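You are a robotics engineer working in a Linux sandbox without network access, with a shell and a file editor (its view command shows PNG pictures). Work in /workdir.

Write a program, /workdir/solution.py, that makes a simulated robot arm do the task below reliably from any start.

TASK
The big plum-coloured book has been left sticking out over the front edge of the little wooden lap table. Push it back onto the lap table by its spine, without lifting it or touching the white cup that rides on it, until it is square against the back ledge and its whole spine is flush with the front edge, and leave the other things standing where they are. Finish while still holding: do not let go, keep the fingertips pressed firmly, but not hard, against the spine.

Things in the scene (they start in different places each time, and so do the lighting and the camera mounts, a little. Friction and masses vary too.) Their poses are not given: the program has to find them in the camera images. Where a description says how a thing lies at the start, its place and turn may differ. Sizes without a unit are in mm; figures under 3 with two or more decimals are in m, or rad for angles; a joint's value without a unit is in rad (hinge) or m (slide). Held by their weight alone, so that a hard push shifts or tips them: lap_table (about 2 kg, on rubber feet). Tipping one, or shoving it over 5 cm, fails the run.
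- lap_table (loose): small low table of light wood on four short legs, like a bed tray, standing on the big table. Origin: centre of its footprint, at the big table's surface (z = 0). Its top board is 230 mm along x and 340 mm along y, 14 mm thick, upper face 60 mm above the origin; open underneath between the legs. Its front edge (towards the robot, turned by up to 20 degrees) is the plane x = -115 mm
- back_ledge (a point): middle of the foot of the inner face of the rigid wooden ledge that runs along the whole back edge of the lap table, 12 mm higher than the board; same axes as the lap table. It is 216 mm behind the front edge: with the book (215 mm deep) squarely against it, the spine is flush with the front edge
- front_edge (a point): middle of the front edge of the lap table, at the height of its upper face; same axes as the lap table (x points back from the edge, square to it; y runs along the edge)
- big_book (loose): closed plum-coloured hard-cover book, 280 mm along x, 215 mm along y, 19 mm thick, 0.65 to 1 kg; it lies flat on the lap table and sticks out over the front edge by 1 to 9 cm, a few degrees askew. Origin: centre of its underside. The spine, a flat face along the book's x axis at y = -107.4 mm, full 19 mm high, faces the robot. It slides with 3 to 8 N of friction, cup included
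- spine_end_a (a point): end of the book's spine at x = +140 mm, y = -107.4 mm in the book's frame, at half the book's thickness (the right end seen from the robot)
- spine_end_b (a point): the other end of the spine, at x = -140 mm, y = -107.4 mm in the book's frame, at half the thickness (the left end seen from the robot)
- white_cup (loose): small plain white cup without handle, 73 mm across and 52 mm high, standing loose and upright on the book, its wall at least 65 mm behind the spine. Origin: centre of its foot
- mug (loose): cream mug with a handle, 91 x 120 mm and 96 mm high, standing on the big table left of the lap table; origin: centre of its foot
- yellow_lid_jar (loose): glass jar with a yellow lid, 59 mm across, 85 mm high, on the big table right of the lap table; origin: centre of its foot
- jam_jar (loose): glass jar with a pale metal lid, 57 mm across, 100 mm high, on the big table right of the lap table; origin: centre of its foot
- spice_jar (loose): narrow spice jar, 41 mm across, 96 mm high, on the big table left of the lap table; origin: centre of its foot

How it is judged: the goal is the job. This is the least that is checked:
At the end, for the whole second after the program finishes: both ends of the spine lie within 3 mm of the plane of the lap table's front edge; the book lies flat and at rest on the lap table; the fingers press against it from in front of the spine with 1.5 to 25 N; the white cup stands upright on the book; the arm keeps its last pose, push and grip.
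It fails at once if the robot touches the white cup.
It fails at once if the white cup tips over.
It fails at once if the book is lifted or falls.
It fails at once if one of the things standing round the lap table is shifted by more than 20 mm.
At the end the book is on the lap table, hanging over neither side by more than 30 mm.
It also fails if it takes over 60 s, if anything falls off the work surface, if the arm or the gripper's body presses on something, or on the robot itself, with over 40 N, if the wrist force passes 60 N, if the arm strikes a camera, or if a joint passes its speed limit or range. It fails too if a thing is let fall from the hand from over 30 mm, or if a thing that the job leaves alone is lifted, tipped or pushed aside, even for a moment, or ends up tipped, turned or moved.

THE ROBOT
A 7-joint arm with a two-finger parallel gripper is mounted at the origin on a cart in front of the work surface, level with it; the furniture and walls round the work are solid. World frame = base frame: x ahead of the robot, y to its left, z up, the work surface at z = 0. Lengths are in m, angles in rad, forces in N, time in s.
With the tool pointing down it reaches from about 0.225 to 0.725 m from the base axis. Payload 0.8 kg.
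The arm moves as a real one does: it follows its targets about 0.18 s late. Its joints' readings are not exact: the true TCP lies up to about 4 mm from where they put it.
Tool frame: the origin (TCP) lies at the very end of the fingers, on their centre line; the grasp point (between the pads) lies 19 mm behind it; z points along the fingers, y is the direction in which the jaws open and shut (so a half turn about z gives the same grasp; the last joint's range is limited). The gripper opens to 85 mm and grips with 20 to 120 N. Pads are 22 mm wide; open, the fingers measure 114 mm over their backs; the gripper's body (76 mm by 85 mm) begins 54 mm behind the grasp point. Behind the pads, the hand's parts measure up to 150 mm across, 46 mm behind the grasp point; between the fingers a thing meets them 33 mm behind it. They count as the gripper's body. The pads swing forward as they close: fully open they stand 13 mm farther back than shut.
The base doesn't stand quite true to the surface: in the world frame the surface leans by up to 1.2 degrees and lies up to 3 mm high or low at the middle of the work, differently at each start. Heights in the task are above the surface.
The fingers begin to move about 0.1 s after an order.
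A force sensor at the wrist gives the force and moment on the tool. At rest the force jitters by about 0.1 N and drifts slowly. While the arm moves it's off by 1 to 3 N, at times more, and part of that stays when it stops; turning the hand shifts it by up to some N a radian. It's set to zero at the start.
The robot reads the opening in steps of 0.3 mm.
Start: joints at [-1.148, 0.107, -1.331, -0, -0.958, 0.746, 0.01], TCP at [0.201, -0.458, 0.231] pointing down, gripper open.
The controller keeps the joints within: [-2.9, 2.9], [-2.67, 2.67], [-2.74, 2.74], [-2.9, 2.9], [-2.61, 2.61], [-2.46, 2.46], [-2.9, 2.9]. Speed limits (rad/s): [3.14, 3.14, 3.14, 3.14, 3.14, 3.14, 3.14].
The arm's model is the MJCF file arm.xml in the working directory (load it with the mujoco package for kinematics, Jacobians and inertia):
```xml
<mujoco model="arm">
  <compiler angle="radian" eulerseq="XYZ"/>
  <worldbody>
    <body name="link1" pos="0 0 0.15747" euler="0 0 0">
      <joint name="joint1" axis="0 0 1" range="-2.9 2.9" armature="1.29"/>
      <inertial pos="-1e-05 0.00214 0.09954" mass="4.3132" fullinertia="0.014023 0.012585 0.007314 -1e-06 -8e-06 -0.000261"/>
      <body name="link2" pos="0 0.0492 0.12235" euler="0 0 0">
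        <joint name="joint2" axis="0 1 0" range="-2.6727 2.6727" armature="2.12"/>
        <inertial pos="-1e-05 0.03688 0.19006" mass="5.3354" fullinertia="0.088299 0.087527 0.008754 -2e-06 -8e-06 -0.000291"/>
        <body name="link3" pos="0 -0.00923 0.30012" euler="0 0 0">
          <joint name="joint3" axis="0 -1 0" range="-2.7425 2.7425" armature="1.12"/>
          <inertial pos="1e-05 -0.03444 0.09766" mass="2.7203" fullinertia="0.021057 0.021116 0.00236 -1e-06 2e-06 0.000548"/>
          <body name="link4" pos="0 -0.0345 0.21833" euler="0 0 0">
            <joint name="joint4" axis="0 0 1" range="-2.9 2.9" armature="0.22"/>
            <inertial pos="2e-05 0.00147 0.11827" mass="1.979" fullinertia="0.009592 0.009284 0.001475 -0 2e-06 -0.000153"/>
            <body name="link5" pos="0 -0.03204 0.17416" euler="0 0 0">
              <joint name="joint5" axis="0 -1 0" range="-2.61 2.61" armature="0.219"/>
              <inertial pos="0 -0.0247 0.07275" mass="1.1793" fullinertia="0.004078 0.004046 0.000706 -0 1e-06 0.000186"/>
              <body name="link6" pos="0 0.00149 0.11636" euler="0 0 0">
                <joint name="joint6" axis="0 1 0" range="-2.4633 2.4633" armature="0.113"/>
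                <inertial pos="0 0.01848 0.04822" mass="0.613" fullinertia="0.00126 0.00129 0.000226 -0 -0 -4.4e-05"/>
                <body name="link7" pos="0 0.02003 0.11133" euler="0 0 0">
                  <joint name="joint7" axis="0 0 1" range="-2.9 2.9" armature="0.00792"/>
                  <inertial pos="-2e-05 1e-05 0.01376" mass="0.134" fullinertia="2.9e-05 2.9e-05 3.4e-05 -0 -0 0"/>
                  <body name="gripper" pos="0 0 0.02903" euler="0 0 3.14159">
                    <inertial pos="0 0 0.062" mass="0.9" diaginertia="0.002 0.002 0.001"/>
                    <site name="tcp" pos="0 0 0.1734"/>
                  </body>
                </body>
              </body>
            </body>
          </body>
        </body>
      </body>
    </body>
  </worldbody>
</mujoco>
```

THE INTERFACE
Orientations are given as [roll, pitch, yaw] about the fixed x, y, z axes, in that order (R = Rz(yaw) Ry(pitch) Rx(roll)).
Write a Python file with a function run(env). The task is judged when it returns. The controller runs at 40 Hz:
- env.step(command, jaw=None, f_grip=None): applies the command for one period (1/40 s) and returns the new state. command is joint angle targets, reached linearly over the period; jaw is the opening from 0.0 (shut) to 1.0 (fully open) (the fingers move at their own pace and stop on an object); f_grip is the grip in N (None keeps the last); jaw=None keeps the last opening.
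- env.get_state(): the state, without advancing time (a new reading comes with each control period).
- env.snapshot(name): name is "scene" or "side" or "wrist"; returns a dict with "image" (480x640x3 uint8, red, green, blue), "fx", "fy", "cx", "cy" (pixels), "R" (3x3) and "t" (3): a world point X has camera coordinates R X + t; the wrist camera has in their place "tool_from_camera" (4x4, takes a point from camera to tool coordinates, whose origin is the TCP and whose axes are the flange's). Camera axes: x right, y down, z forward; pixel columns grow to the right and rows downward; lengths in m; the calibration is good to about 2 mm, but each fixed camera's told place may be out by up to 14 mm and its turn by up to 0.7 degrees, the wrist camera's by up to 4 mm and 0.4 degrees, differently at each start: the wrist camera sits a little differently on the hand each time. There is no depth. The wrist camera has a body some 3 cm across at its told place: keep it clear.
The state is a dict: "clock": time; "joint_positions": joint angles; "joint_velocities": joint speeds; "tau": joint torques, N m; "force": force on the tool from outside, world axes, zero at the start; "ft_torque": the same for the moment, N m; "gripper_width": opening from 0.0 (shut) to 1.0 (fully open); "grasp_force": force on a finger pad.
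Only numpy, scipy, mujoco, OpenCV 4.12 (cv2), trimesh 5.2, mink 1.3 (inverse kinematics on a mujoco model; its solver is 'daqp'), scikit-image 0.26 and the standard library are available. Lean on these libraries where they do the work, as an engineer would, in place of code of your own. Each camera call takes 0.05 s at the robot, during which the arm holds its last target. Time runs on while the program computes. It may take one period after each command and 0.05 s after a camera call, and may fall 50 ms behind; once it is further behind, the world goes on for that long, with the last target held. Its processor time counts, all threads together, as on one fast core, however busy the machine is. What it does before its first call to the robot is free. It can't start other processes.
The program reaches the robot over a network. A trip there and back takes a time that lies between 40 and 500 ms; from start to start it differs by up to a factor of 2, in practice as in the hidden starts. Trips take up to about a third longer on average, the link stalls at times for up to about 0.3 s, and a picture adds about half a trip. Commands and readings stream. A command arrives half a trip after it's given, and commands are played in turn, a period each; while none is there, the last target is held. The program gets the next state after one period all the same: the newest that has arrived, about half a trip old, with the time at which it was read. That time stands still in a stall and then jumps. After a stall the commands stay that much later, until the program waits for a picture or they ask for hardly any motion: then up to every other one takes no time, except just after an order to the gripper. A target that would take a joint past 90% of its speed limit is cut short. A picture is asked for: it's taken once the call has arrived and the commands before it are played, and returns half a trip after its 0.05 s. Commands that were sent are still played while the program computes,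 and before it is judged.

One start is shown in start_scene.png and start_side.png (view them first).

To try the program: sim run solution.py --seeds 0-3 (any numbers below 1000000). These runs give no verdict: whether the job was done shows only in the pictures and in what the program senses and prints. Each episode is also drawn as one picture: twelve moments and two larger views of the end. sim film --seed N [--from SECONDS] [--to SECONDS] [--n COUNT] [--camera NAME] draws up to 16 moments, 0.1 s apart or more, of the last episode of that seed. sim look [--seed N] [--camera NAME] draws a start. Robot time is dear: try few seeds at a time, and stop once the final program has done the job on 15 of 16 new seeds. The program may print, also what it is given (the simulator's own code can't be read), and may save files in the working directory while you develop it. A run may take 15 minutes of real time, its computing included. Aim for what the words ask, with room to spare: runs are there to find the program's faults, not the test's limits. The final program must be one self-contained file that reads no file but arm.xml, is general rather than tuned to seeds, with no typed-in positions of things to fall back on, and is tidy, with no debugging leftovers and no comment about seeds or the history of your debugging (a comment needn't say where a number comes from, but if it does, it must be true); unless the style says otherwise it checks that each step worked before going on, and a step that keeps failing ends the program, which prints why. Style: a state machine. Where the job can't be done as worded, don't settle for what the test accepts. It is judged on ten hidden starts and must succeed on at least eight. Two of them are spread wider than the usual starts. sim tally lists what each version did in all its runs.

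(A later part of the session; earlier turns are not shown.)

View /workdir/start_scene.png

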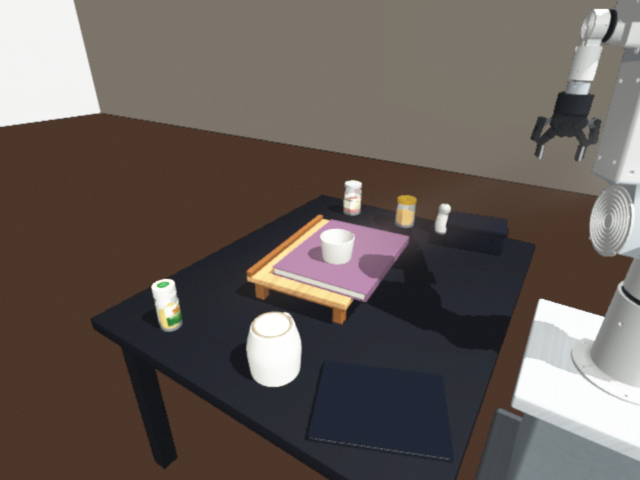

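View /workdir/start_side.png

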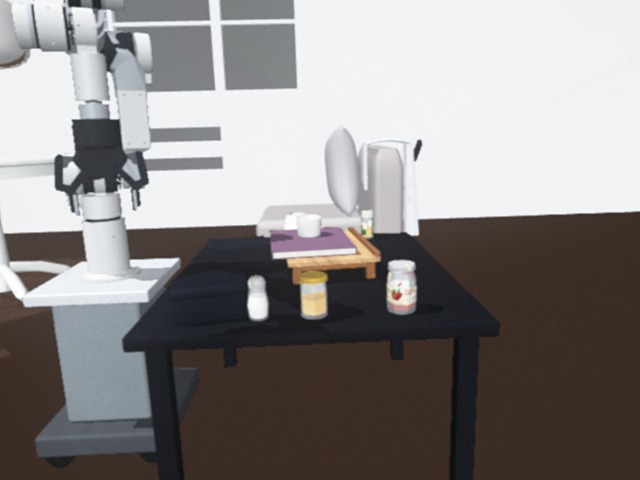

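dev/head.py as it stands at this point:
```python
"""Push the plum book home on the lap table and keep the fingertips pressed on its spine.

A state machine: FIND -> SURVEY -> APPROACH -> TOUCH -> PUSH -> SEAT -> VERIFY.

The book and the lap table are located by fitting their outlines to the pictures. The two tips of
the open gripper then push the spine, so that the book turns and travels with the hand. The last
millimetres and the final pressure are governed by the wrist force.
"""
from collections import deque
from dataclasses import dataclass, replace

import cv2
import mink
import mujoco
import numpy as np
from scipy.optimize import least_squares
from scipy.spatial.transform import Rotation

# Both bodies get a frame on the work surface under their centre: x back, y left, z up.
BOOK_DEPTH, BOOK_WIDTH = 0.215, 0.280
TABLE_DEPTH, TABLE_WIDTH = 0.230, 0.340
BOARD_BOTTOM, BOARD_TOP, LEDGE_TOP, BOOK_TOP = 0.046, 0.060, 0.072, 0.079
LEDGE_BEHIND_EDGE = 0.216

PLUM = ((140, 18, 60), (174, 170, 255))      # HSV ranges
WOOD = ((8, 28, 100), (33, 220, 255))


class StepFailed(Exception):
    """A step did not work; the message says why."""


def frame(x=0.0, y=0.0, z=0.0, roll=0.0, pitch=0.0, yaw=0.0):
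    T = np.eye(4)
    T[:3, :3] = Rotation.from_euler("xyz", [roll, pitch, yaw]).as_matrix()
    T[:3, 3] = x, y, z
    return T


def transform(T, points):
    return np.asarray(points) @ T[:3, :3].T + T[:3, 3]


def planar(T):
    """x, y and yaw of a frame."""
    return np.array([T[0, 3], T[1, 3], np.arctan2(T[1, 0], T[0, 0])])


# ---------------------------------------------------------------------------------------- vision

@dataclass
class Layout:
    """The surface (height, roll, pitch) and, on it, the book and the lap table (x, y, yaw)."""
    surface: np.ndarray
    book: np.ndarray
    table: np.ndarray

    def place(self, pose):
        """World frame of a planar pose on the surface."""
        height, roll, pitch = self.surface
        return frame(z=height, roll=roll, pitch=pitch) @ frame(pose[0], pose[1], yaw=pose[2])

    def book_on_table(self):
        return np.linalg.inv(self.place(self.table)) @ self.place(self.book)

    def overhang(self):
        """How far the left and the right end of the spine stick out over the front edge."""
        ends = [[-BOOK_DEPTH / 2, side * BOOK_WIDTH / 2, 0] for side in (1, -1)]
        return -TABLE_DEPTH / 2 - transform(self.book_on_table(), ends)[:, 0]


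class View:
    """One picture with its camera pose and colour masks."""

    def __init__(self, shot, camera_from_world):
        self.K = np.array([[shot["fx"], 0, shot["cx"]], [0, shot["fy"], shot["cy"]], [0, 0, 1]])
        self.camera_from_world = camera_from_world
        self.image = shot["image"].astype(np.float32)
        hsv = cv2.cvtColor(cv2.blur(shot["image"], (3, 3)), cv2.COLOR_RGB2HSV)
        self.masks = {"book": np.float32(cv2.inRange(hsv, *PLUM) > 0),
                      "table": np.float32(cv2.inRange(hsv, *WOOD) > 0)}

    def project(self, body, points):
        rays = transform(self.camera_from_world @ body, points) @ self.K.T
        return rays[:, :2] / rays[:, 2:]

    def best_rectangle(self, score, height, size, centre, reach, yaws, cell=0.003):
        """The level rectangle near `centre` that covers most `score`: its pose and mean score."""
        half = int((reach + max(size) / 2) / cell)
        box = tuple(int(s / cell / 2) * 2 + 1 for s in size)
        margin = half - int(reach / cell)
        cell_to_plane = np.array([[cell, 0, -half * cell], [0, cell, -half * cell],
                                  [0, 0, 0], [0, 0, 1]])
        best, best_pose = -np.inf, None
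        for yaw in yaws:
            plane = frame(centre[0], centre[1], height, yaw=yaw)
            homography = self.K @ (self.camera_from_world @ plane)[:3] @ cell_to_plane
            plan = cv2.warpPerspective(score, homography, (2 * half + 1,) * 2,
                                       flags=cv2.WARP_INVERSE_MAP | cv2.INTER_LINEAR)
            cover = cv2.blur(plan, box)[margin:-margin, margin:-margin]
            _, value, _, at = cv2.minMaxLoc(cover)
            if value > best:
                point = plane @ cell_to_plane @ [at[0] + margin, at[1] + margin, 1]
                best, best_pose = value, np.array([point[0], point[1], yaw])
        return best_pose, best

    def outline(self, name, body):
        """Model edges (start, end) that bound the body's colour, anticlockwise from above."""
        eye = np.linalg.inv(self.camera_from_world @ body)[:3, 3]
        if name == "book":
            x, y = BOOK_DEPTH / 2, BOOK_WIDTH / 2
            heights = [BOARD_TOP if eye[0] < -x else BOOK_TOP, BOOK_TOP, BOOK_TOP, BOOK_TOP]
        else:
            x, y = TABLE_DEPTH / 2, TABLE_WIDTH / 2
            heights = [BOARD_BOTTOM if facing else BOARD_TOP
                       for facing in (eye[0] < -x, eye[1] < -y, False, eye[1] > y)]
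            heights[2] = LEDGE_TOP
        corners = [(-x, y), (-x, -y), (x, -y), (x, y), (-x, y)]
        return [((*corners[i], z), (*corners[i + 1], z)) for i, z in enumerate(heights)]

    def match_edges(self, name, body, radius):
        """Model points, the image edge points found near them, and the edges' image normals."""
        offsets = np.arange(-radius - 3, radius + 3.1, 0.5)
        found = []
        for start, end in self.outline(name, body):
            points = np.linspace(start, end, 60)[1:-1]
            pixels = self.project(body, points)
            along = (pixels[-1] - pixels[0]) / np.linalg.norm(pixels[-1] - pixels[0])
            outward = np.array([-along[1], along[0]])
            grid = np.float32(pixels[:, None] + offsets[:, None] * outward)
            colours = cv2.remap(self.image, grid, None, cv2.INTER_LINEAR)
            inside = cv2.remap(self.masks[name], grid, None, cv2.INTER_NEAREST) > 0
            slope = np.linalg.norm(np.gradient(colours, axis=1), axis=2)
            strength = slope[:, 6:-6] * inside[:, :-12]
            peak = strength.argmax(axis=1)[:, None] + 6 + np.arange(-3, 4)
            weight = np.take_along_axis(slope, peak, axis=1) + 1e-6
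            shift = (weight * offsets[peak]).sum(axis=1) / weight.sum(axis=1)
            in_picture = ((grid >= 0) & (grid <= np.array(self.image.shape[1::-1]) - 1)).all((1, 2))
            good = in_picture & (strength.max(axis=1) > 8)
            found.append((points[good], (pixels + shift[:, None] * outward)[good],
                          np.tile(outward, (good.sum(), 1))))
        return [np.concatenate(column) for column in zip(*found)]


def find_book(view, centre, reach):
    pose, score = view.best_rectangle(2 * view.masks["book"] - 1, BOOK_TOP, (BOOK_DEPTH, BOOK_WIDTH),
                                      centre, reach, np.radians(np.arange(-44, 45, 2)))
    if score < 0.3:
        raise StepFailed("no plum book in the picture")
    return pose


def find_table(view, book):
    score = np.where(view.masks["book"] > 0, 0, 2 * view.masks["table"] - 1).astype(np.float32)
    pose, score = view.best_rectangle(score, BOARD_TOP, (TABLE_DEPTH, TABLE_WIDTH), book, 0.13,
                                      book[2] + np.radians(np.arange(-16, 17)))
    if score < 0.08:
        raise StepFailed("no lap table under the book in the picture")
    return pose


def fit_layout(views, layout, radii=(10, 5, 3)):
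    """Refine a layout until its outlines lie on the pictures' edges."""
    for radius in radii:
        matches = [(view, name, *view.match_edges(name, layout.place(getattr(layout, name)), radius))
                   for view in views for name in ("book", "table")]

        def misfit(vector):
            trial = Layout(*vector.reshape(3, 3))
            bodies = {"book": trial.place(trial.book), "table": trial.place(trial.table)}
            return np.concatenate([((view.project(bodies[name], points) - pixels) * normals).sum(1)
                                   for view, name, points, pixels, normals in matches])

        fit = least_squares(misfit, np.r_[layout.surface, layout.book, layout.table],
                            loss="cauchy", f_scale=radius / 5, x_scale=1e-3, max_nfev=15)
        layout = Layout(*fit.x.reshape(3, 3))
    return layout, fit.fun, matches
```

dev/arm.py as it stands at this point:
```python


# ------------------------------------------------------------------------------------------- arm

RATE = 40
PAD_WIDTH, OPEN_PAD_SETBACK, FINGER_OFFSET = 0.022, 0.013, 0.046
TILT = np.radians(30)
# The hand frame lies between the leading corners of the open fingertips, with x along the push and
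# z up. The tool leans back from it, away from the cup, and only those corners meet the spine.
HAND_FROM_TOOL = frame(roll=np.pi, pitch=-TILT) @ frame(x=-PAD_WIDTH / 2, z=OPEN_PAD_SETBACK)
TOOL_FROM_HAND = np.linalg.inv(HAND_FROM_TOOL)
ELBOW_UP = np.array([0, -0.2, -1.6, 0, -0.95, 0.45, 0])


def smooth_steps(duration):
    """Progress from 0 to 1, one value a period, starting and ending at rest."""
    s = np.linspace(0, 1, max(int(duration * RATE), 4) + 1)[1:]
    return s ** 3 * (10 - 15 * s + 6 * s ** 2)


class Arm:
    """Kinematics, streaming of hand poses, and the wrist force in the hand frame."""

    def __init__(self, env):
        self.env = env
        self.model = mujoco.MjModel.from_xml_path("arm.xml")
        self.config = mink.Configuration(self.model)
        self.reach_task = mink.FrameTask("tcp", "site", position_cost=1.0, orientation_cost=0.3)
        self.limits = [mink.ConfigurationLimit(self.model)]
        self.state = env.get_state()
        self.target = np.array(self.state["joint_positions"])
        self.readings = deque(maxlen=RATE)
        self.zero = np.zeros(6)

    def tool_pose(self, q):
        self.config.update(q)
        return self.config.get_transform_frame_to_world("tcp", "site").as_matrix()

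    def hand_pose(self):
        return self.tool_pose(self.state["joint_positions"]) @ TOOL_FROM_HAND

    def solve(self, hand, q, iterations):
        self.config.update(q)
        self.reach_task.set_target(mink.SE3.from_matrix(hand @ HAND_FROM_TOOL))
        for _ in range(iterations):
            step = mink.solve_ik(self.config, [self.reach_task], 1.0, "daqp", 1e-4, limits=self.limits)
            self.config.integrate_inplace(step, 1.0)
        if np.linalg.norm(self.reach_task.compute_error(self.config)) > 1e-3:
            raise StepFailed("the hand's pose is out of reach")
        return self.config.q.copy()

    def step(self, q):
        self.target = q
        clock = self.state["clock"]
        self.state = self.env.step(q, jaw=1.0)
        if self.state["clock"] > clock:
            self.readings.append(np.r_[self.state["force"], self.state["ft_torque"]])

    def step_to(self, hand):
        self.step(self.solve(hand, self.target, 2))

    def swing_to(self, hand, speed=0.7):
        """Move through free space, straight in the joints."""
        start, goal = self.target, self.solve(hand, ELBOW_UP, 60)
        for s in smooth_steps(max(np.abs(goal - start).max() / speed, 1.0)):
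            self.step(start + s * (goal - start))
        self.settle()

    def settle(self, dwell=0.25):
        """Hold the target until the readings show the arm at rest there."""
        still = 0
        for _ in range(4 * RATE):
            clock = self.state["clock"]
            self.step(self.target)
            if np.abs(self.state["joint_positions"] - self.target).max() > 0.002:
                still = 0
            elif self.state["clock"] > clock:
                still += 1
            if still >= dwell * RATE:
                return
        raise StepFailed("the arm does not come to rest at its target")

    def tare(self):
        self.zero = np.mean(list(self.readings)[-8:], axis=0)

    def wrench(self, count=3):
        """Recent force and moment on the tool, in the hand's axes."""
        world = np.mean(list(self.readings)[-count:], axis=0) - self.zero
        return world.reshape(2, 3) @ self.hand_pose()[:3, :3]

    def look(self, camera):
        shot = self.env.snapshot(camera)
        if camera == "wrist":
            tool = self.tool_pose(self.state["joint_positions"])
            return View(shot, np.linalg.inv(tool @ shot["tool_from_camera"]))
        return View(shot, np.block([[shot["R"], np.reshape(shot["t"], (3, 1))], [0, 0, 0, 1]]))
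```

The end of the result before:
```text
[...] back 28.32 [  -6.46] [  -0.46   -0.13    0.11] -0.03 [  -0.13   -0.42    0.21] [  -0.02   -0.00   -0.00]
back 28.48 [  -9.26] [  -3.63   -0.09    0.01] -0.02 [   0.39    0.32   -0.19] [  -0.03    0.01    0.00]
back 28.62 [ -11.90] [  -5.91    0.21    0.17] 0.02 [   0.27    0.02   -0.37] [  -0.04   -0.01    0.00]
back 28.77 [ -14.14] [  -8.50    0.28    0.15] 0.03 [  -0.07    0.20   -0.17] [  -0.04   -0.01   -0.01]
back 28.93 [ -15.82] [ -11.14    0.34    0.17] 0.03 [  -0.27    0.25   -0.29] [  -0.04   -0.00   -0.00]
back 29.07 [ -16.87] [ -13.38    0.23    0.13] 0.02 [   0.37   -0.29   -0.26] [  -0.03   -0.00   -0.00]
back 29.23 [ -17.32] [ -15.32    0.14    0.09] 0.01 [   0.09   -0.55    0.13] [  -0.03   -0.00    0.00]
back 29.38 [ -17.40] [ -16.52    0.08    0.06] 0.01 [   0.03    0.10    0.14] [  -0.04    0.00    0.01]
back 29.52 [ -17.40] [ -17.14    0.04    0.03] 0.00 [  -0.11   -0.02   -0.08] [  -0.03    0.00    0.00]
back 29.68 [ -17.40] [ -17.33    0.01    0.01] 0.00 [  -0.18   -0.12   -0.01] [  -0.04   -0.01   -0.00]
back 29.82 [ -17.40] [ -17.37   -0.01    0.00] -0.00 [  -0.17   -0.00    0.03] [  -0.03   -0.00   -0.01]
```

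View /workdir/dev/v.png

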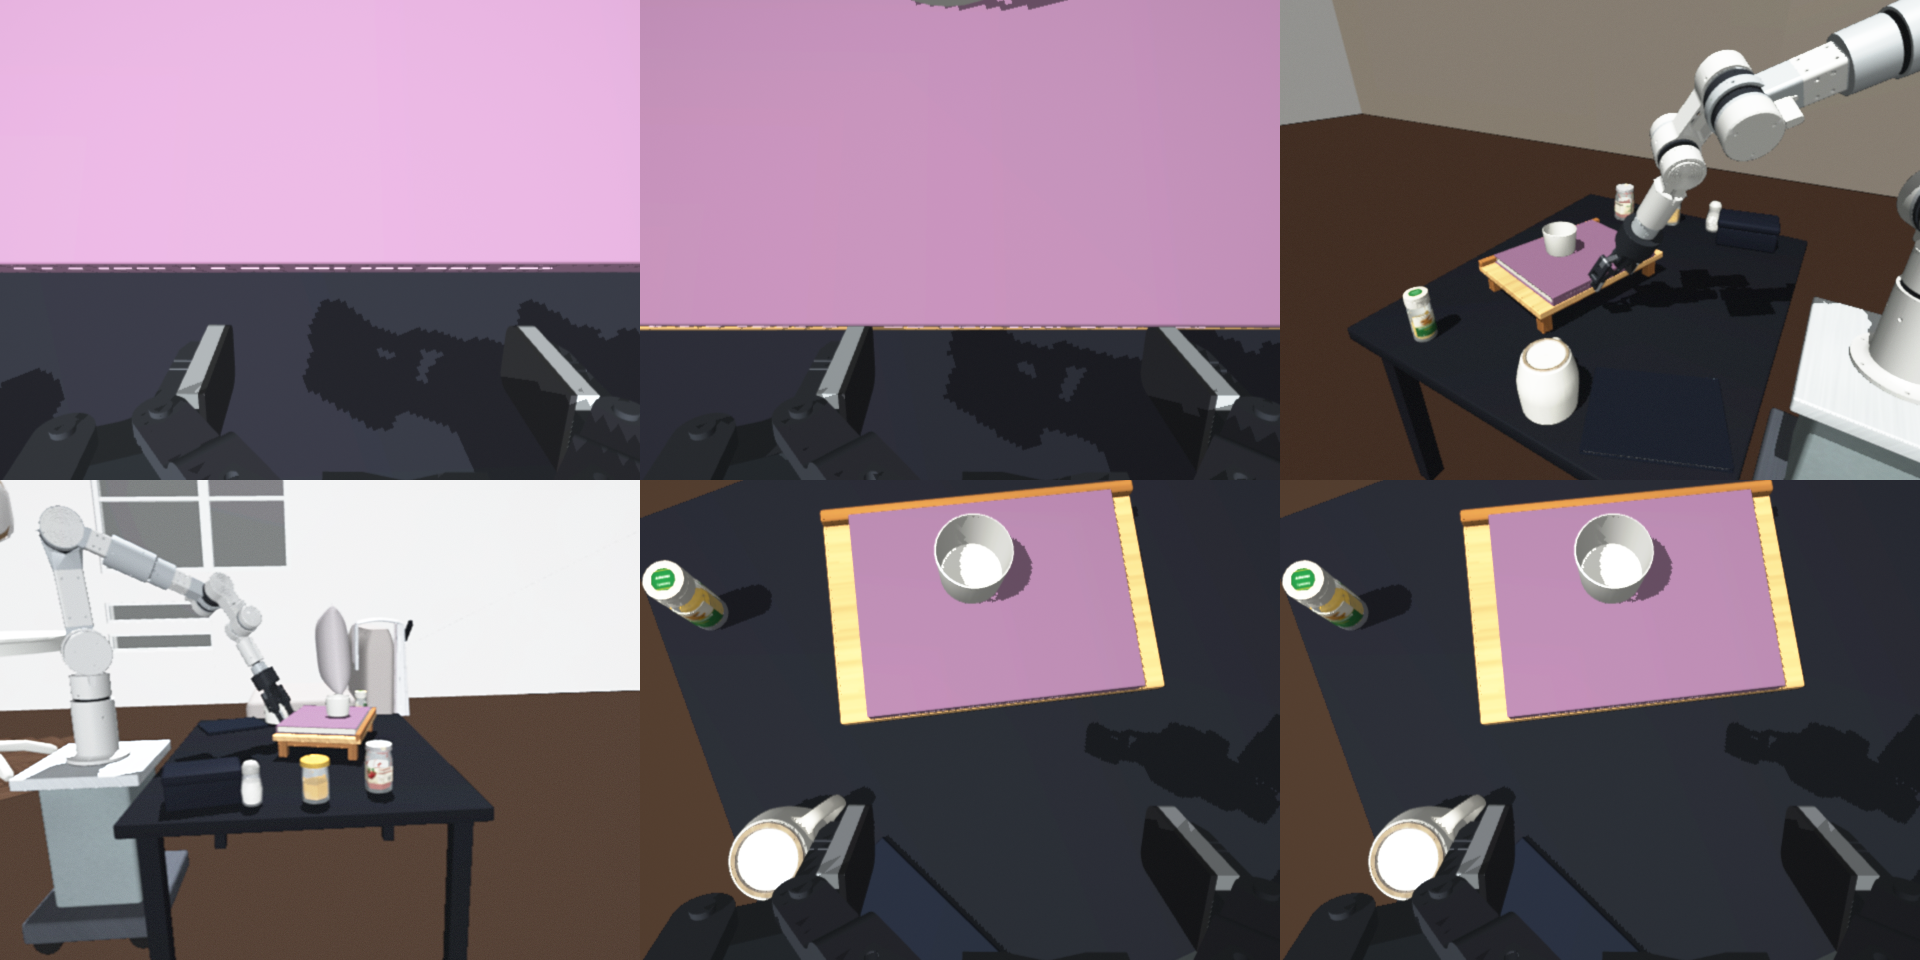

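```bash
cd /workdir; cat > dev/job.py <<'E'


# ------------------------------------------------------------------------------------------- job

WORK_CENTRE, WORK_RADIUS = (0.50, 0.0), 0.35    # the part of the arm's reach that is searched
PUSH_HEIGHT = 0.070
SURVEY_HEIGHT = 0.42
STANDOFF = 0.015            # gap between fingertips and spine when the hand comes down
PIVOT = 0.180               # the hand turns about this point behind the spine, as a pushed book does
TOUCH_FORCE = 1.2
HARD_FORCE = 18.0
CREEP_ZONE = 0.002          # the last stretch before the ledge is left to force control
PRESS_GAIN = 1.5e-4         # m/s per N; the gains are low enough for a second of delay
RISE_GAIN = 0.8e-4          # m/s per N
TURN_GAIN = 0.15            # rad/s per m that the centre of pressure lies off the middle
LAST_RESTART, DEADLINE = 27.0, 56.0
TRIES = 3


class Job:
    """Each state is a method that returns the next state or raises StepFailed."""

    def __init__(self, env):
        self.arm = Arm(env)
        self.book = None            # latest planar pose of the book
        self.layout = None
        self.table = None           # world frame of the lap table
        self.goal = np.zeros(3)     # commanded pivot on the lap table: x, y, yaw
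        self.rise = 0.0             # commanded height above PUSH_HEIGHT
        self.home = 0.0             # pivot x at which the book should meet the ledge
        self.pressure = 0.0         # force to finish with

    def run(self):
        recovery = {self.find: self.find, self.survey: self.survey, self.approach: self.retreat,
                    self.touch: self.retreat, self.push: self.retreat, self.seat: self.retreat,
                    self.verify: self.press_firmer}
        failures = Counter()
        state = self.find
        while state:
            try:
                state = state()
            except StepFailed as reason:
                print(f"{state.__name__} failed: {reason}")
                failures[state] += 1
                following = recovery.get(state)
                latest = DEADLINE - 8 if following == self.press_firmer else LAST_RESTART
                if not following or failures[state] >= TRIES or self.arm.state["clock"] > latest:
                    print("Giving up.")
                    return
                state = following

    def hand(self):
        """The commanded hand frame."""
        x, y, yaw = self.goal
        return self.table @ frame(x, y, PUSH_HEIGHT + self.rise, yaw=yaw) @ frame(x=-PIVOT)

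    def measured_x(self):
        """Where the joint readings put the pivot along the lap table."""
        return (np.linalg.inv(self.table) @ self.arm.hand_pose() @ frame(x=PIVOT))[0, 3]

    def step_in_contact(self):
        """Command one period, giving way up or down so as neither to lift nor to weigh on the book."""
        if self.arm.state["clock"] > DEADLINE:
            raise StepFailed("out of time")
        lift = self.arm.force()[2]
        self.rise = np.clip(self.rise + RISE_GAIN * lift / RATE, -0.002, 0.002)
        self.arm.step_to(self.hand())

    def find(self):
        """Place the book roughly with the scene camera."""
        self.book = find_book(self.arm.look("scene"), WORK_CENTRE, WORK_RADIUS)
        return self.survey

    def survey(self):
        """Measure book and lap table with the wrist camera from above the spine."""
        x, y, yaw = self.book
        self.arm.swing_to(frame(x, y, SURVEY_HEIGHT, yaw=yaw)
                          @ frame(x=0.02 - BOOK_DEPTH / 2, pitch=np.radians(3)))
        view = self.arm.look("wrist")
        self.book = find_book(view, self.book, 0.10)
        self.layout = fit_layout(view, Layout(np.zeros(3), self.book, find_table(view, self.book)))
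        overhang = self.layout.overhang()
        if overhang.min() < -0.006 or overhang.max() > 0.14:
            raise StepFailed("the book's place on the lap table is not plausible")
        print("The spine's ends stick out by {:.1f} and {:.1f} mm.".format(*overhang * 1000))
        return self.approach

    def approach(self):
        """Come down in front of the spine."""
        self.table = self.layout.place(self.layout.table)
        self.goal = planar(self.layout.book_on_table() @ frame(x=PIVOT - BOOK_DEPTH / 2 - STANDOFF))
        self.rise = drop = 0.06
        self.arm.swing_to(self.hand())
        self.arm.tare()
        for s in smooth_steps(2.0):
            self.rise = drop * (1 - s)
            self.arm.step_to(self.hand())
            if np.linalg.norm(self.arm.force()) > 8:
                raise StepFailed("something is in the way in front of the spine")
        self.arm.settle(dwell=0.5)
        self.arm.tare()
        return self.touch

    def touch(self):
        """Feel for the spine; where it is met shows where the hand will be when the book is home."""
        expected = self.goal[0] + STANDOFF
        speed = np.clip(self.layout.overhang().mean() / 4, 0.0012, 0.004)
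        heading = np.array([np.cos(self.goal[2]), np.sin(self.goal[2]), 0])
        while self.measured_x() < expected + 0.009:
            self.goal += heading * speed / RATE
            self.step_in_contact()
            if self.arm.push_force() > TOUCH_FORCE:
                offset = self.measured_x() - expected
                self.arm.settle(dwell=0.5, tolerance=0.008)
                if self.arm.push_force() < TOUCH_FORCE:
                    continue
                if offset < -0.010:
                    raise StepFailed("met something short of the spine")
                self.home = LEDGE_BEHIND_EDGE - TABLE_DEPTH / 2 - BOOK_DEPTH + PIVOT + offset
                return self.push
        raise StepFailed("the fingertips did not meet the spine")

    def push(self):
        """Slide the book almost home, turning it square and steering it in from the sides."""
        start = self.goal.copy()
        travel = max(self.home - CREEP_ZONE - start[0], 0.0)
        inwards = np.clip(start[1], -0.025, 0.025) - start[1]
        shift = np.array([travel, np.clip(inwards, -0.15 * travel, 0.15 * travel), 0])
        forces = []
        for s in smooth_steps(max(travel / 0.011, abs(start[2]) / 0.03, 1.5)):
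            self.goal = start + s * shift
            self.goal[2] = start[2] * max(1 - s / 0.9, 0.0)
            self.step_in_contact()
            forces.append(self.arm.push_force())
            if forces[-1] > HARD_FORCE:
                raise StepFailed("the book jams")
            if len(forces) > RATE and max(forces[-RATE:]) < 0.5:
                raise StepFailed("the fingertips lost the spine")
        self.pressure = np.clip(np.median(forces) + 5.0, 9.5, 13.0)
        return self.seat

    def seat(self):
        """Creep on until the ledge takes the pressure, and share it between the two fingertips."""
        steady = 0
        while steady < RATE:
            shortfall = self.pressure - self.arm.push_force()
            off_centre = self.arm.pressure_centre() if shortfall < 2.5 else 0.0
            self.goal[0] += PRESS_GAIN * np.clip(shortfall, -15.0, 6.0) / RATE
            self.goal[2] = np.clip(self.goal[2] + TURN_GAIN * off_centre / RATE, -0.03, 0.03)
            self.step_in_contact()
            if self.measured_x() > self.home + 0.006:
                raise StepFailed("the book met no firm stop where the ledge should be")
            balanced = abs(off_centre) < FINGER_OFFSET / 2 or abs(self.goal[2]) >= 0.03
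            steady = steady + 1 if abs(shortfall) < 0.8 and balanced else 0
        return self.verify

    def verify(self):
        """With the arm still, check force, travel and the picture of the front edge."""
        self.arm.settle(dwell=0.8, tolerance=0.015)
        force, off_centre = self.arm.push_force(), self.arm.pressure_centre()
        depth = self.measured_x() - self.home
        print(f"Pressing with {force:.1f} N, {off_centre * 1000:+.0f} mm off centre, "
              f"{depth * 1000:+.1f} mm from the expected stop.")
        if abs(force - self.pressure) > 3.0:
            raise StepFailed("the pressure does not hold")
        if abs(off_centre) > 0.8 * FINGER_OFFSET:
            raise StepFailed("only one fingertip presses")
        if depth < -0.003:
            raise StepFailed("the book stopped short of the ledge")
        if not front_edge_shows(self.arm.look("wrist"), self.arm.hand_pose()):
            raise StepFailed("the spine still hides the lap table's front edge")
        print("The book is home; holding it there.")
        return None

    def press_firmer(self):
        self.pressure = min(self.pressure + 1.5, 15.0)
        return self.seat

    def retreat(self):
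        """Back away from the spine and up, to measure afresh."""
        start = self.hand()
        for move in (frame(x=-STANDOFF), frame(z=0.09)):
            for s in smooth_steps(1.0):
                self.arm.step_to(start @ frame(*s * move[:3, 3]))
            start = start @ move
        return self.survey


def run(env):
    Job(env).run()
E
python - <<'E'
s=open("dev/head.py").read()
s=s.replace("from collections import deque\nfrom dataclasses import dataclass, replace","from collections import Counter, deque\nfrom dataclasses import dataclass")
s=s[:s.index("def fit_layout")]+'''def fit_layout(view, layout):
    """Refine a layout until its outlines lie on the picture's edges."""
    for radius in (10, 5, 3):
        matches = {name: view.match_edges(name, layout.place(getattr(layout, name)), radius)
                   for name in ("book", "table")}
        if min(len(points) for points, _, _ in matches.values()) < 70:
            raise StepFailed("too little of the book's or the lap table's outline is in view")

        def misfit(vector):
            trial = Layout(*vector.reshape(3, 3))
            return np.concatenate([
                ((view.project(trial.place(getattr(trial, name)), points) - pixels) * normals).sum(1)
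                for name, (points, pixels, normals) in matches.items()])

        fit = least_squares(misfit, np.r_[layout.surface, layout.book, layout.table],
                            loss="cauchy", f_scale=radius / 5, x_scale=1e-3, max_nfev=15)
        layout = Layout(*fit.x.reshape(3, 3))
    if np.mean(np.abs(fit.fun) < 1.0) < 0.7 or abs(layout.place(layout.book)[2, 3]) > 0.015:
        raise StepFailed("the outlines do not fit the picture")
    return layout


def front_edge_shows(view, hand):
    """Whether wood shows under the spine on both sides, as it does once nothing overhangs it."""
    for side in (-1, 1):
        spine = [[0, side * y, 0] for y in np.linspace(0.01, 0.08, 30)]
        grid = np.float32(view.project(hand, spine)[:, None] + np.arange(-30, 31)[:, None] * [0, 1])
        red, green, blue = cv2.remap(view.image, grid, None, cv2.INTER_NEAREST).transpose(2, 0, 1)
        wood = (red > green) & (green > 1.1 * blue + 2)
        if wood.any(axis=1).mean() < 0.5:
            return False
    return True
'''
a=open("dev/arm.py").read()
a=a.replace("def settle(self, dwell=0.25):","def settle(self, dwell=0.25, tolerance=0.002):").replace(".max() > 0.002",".max() > tolerance").replace("range(4 * RATE)","range(5 * RATE)")
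a=a[:a.index("    def wrench")]+'''    def wrench(self, count):
        """Force and moment on the tool over the last readings, in the hand's axes."""
        world = np.mean(list(self.readings)[-count:], axis=0) - self.zero
        return world.reshape(2, 3) @ self.hand_pose()[:3, :3]

    def force(self):
        return self.wrench(3)[0]

    def push_force(self):
        return -self.force()[0]

    def pressure_centre(self):
        """How far to the left of the hand's middle the push acts."""
        force, moment = self.wrench(8)
        return (moment[2] - SENSOR_BEHIND_TIPS * force[1]) / max(-force[0], 1.0)

'''+a[a.index("    def look"):]
a=a.replace("ELBOW_UP =","SENSOR_BEHIND_TIPS = 0.10       # level distance from the fingertips back to the force sensor\nELBOW_UP =",1)
open("solution.py","w").write(s+a+open("dev/job.py").read())
E
cat > dev/wrap.py <<'E'

import pickle,time
def run(env):
    np.set_printoptions(precision=2,suppress=True)
    job=Job(env); arm=job.arm; log=[]; shots=[]
    st=arm.step; snap=arm.look
    def step(q):
        st(q)
        if arm.readings and job.home: log.append((arm.state["clock"],job.goal[0]-job.home,job.measured_x()-job.home,job.goal[2],job.rise,arm.wrench(1),arm.pressure_centre()))
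    def look(c):
        v=snap(c); shots.append(v.image.astype(np.uint8)); return v
    arm.step=step; arm.look=look
    job.run(); print("t",arm.state["clock"],"F",arm.force(),"goal",job.goal*[1e3,1e3,57.3],"rise",job.rise*1e3,"offset",(job.home-.066)*1e3,"p",job.pressure, "table",job.layout.table,"surf",job.layout.surface*[1e3,57.3,57.3])
    pickle.dump((log,shots),open("dev/w_%d_%d.pkl"%(job.layout.table[0]*1e3,job.layout.table[1]*1e3),"wb"))
    if HEIGHT:
        h=job.hand()
        for s in smooth_steps(1): arm.step_to(h@frame(x=-.02*s))
        for s in smooth_steps(1.5): arm.step_to(h@frame(x=-.02,z=-.047*s))
        arm.settle(.5); arm.tare(); z=-.047
        while arm.force()[2]<1.5 and z>-.072: z-=.002/RATE; arm.step_to(h@frame(x=-.02,z=z))
        print("true push height mm",(.011-(np.linalg.inv(h)@arm.hand_pose())[2,3])*1e3)
E
(cat solution.py; echo HEIGHT=1; cat dev/wrap.py) > dev/trial.py
cat > dev/ik.py <<'E'
import sys; sys.path.insert(0,".")
from solution import *
import itertools
class E:
    def get_state(s): return {"joint_positions":ELBOW_UP,"clock":0}
a=Arm(E()); Q=[]
for x,y,yaw,z in itertools.product([.34,.45,.62],[-.2,0,.2],[-.55,0,.55],[.07,.42]):
    try: Q.append(a.solve(frame(x,y,z,yaw=yaw),ELBOW_UP,60))
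    except StepFailed: print("fail",x,y,yaw,z)
print(np.min(Q,0).round(2),np.max(Q,0).round(2))
E
python dev/ik.py; sim run dev/trial.py --seeds 0-3
```

```text
[-1.11 -0.98 -2.58 -0.6  -1.26 -0.2  -1.75] [ 1.12  0.44 -0.83  0.62  0.36  1.39  1.78]
seed 0: ran (38.25 s)
  peaks (forces smoothed over 0.04 s; joint_speed as a share of its limit): {'wrist_N': 11.45, 'joint_speed': 0.41}
  printed:
    The spine's ends stick out by 44.2 and 29.0 mm.
    Pressing with 11.0 N, -1 mm off centre, +1.2 mm from the expected stop.
    The book is home; holding it there.
    t 24.8167 F [-11.03   0.56   2.77] goal [72.38 20.7  -0.19] rise 2.0 offset 3.3902960192344067 p 11.348093845815953 table [ 0.64 -0.12 -0.34] surf [ 4.48  1.32 -0.18]
    true push height mm 74.19228466464332
seed 1: ran (45.05 s)
  peaks (forces smoothed over 0.04 s; joint_speed as a share of its limit): {'wrist_N': 9.27, 'joint_speed': 0.4}
  printed:
    The spine's ends stick out by 54.0 and 59.8 mm.
    Pressing with 8.9 N, -2 mm off centre, +1.1 mm from the expected stop.
    The book is home; holding it there.
    t 31.7333 F [-8.93 -1.12  1.41] goal [72.67 -4.74 -0.13] rise 1.9490770410229779 offset 3.157973674983203 p 9.5 table [ 0.64 -0.03  0.31] surf [13.98 -0.05  1.11]
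    true push height mm 74.36329100744811
seed 2: ran (40.33 s)
  peaks (forces smoothed over 0.04 s; joint_speed as a share of its limit): {'wrist_N': 9.45, 'joint_speed': 0.41}
  printed:
    The spine's ends stick out by 29.9 and 59.6 mm.
    Pressing with 9.0 N, +3 mm off centre, +1.5 mm from the expected stop.
    The book is home; holding it there.
    t 28.125 F [-9.05 -0.4   3.21] goal [71.73  0.52  0.24] rise 1.454492500109878 offset 2.9657699646098017 p 9.5 table [ 0.63  0.07 -0.3 ] surf [-1.78  1.21 -0.08]
    true push height mm 71.81838055405244
seed 3: ran (45.91 s)
  peaks (forces smoothed over 0.04 s; joint_speed as a share of its limit): {'wrist_N': 9.92, 'joint_speed': 0.41}
  printed:
    The spine's ends stick out by 53.9 and 76.8 mm.
    Pressing with 9.0 N, -1 mm off centre, +0.9 mm from the expected stop.
    The book is home; holding it there.
    t 31.7833 F [-9.03 -0.57  4.07] goal [71.44 -8.96 -0.14] rise 2.0 offset 1.7507381654408016 p 9.5 table [0.61 0.02 0.05] surf [-10.28   0.83  -1.1 ]
    true push height mm 75.60838182953363
seed 0 drawn, picture: /workdir/pics/film_9_0.png
seed 1 drawn, picture: /workdir/pics/film_9_1.png
seed 2 drawn, picture: /workdir/pics/film_9_2.png
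seed 3 drawn, picture: /workdir/pics/film_9_3.png
4 run
```

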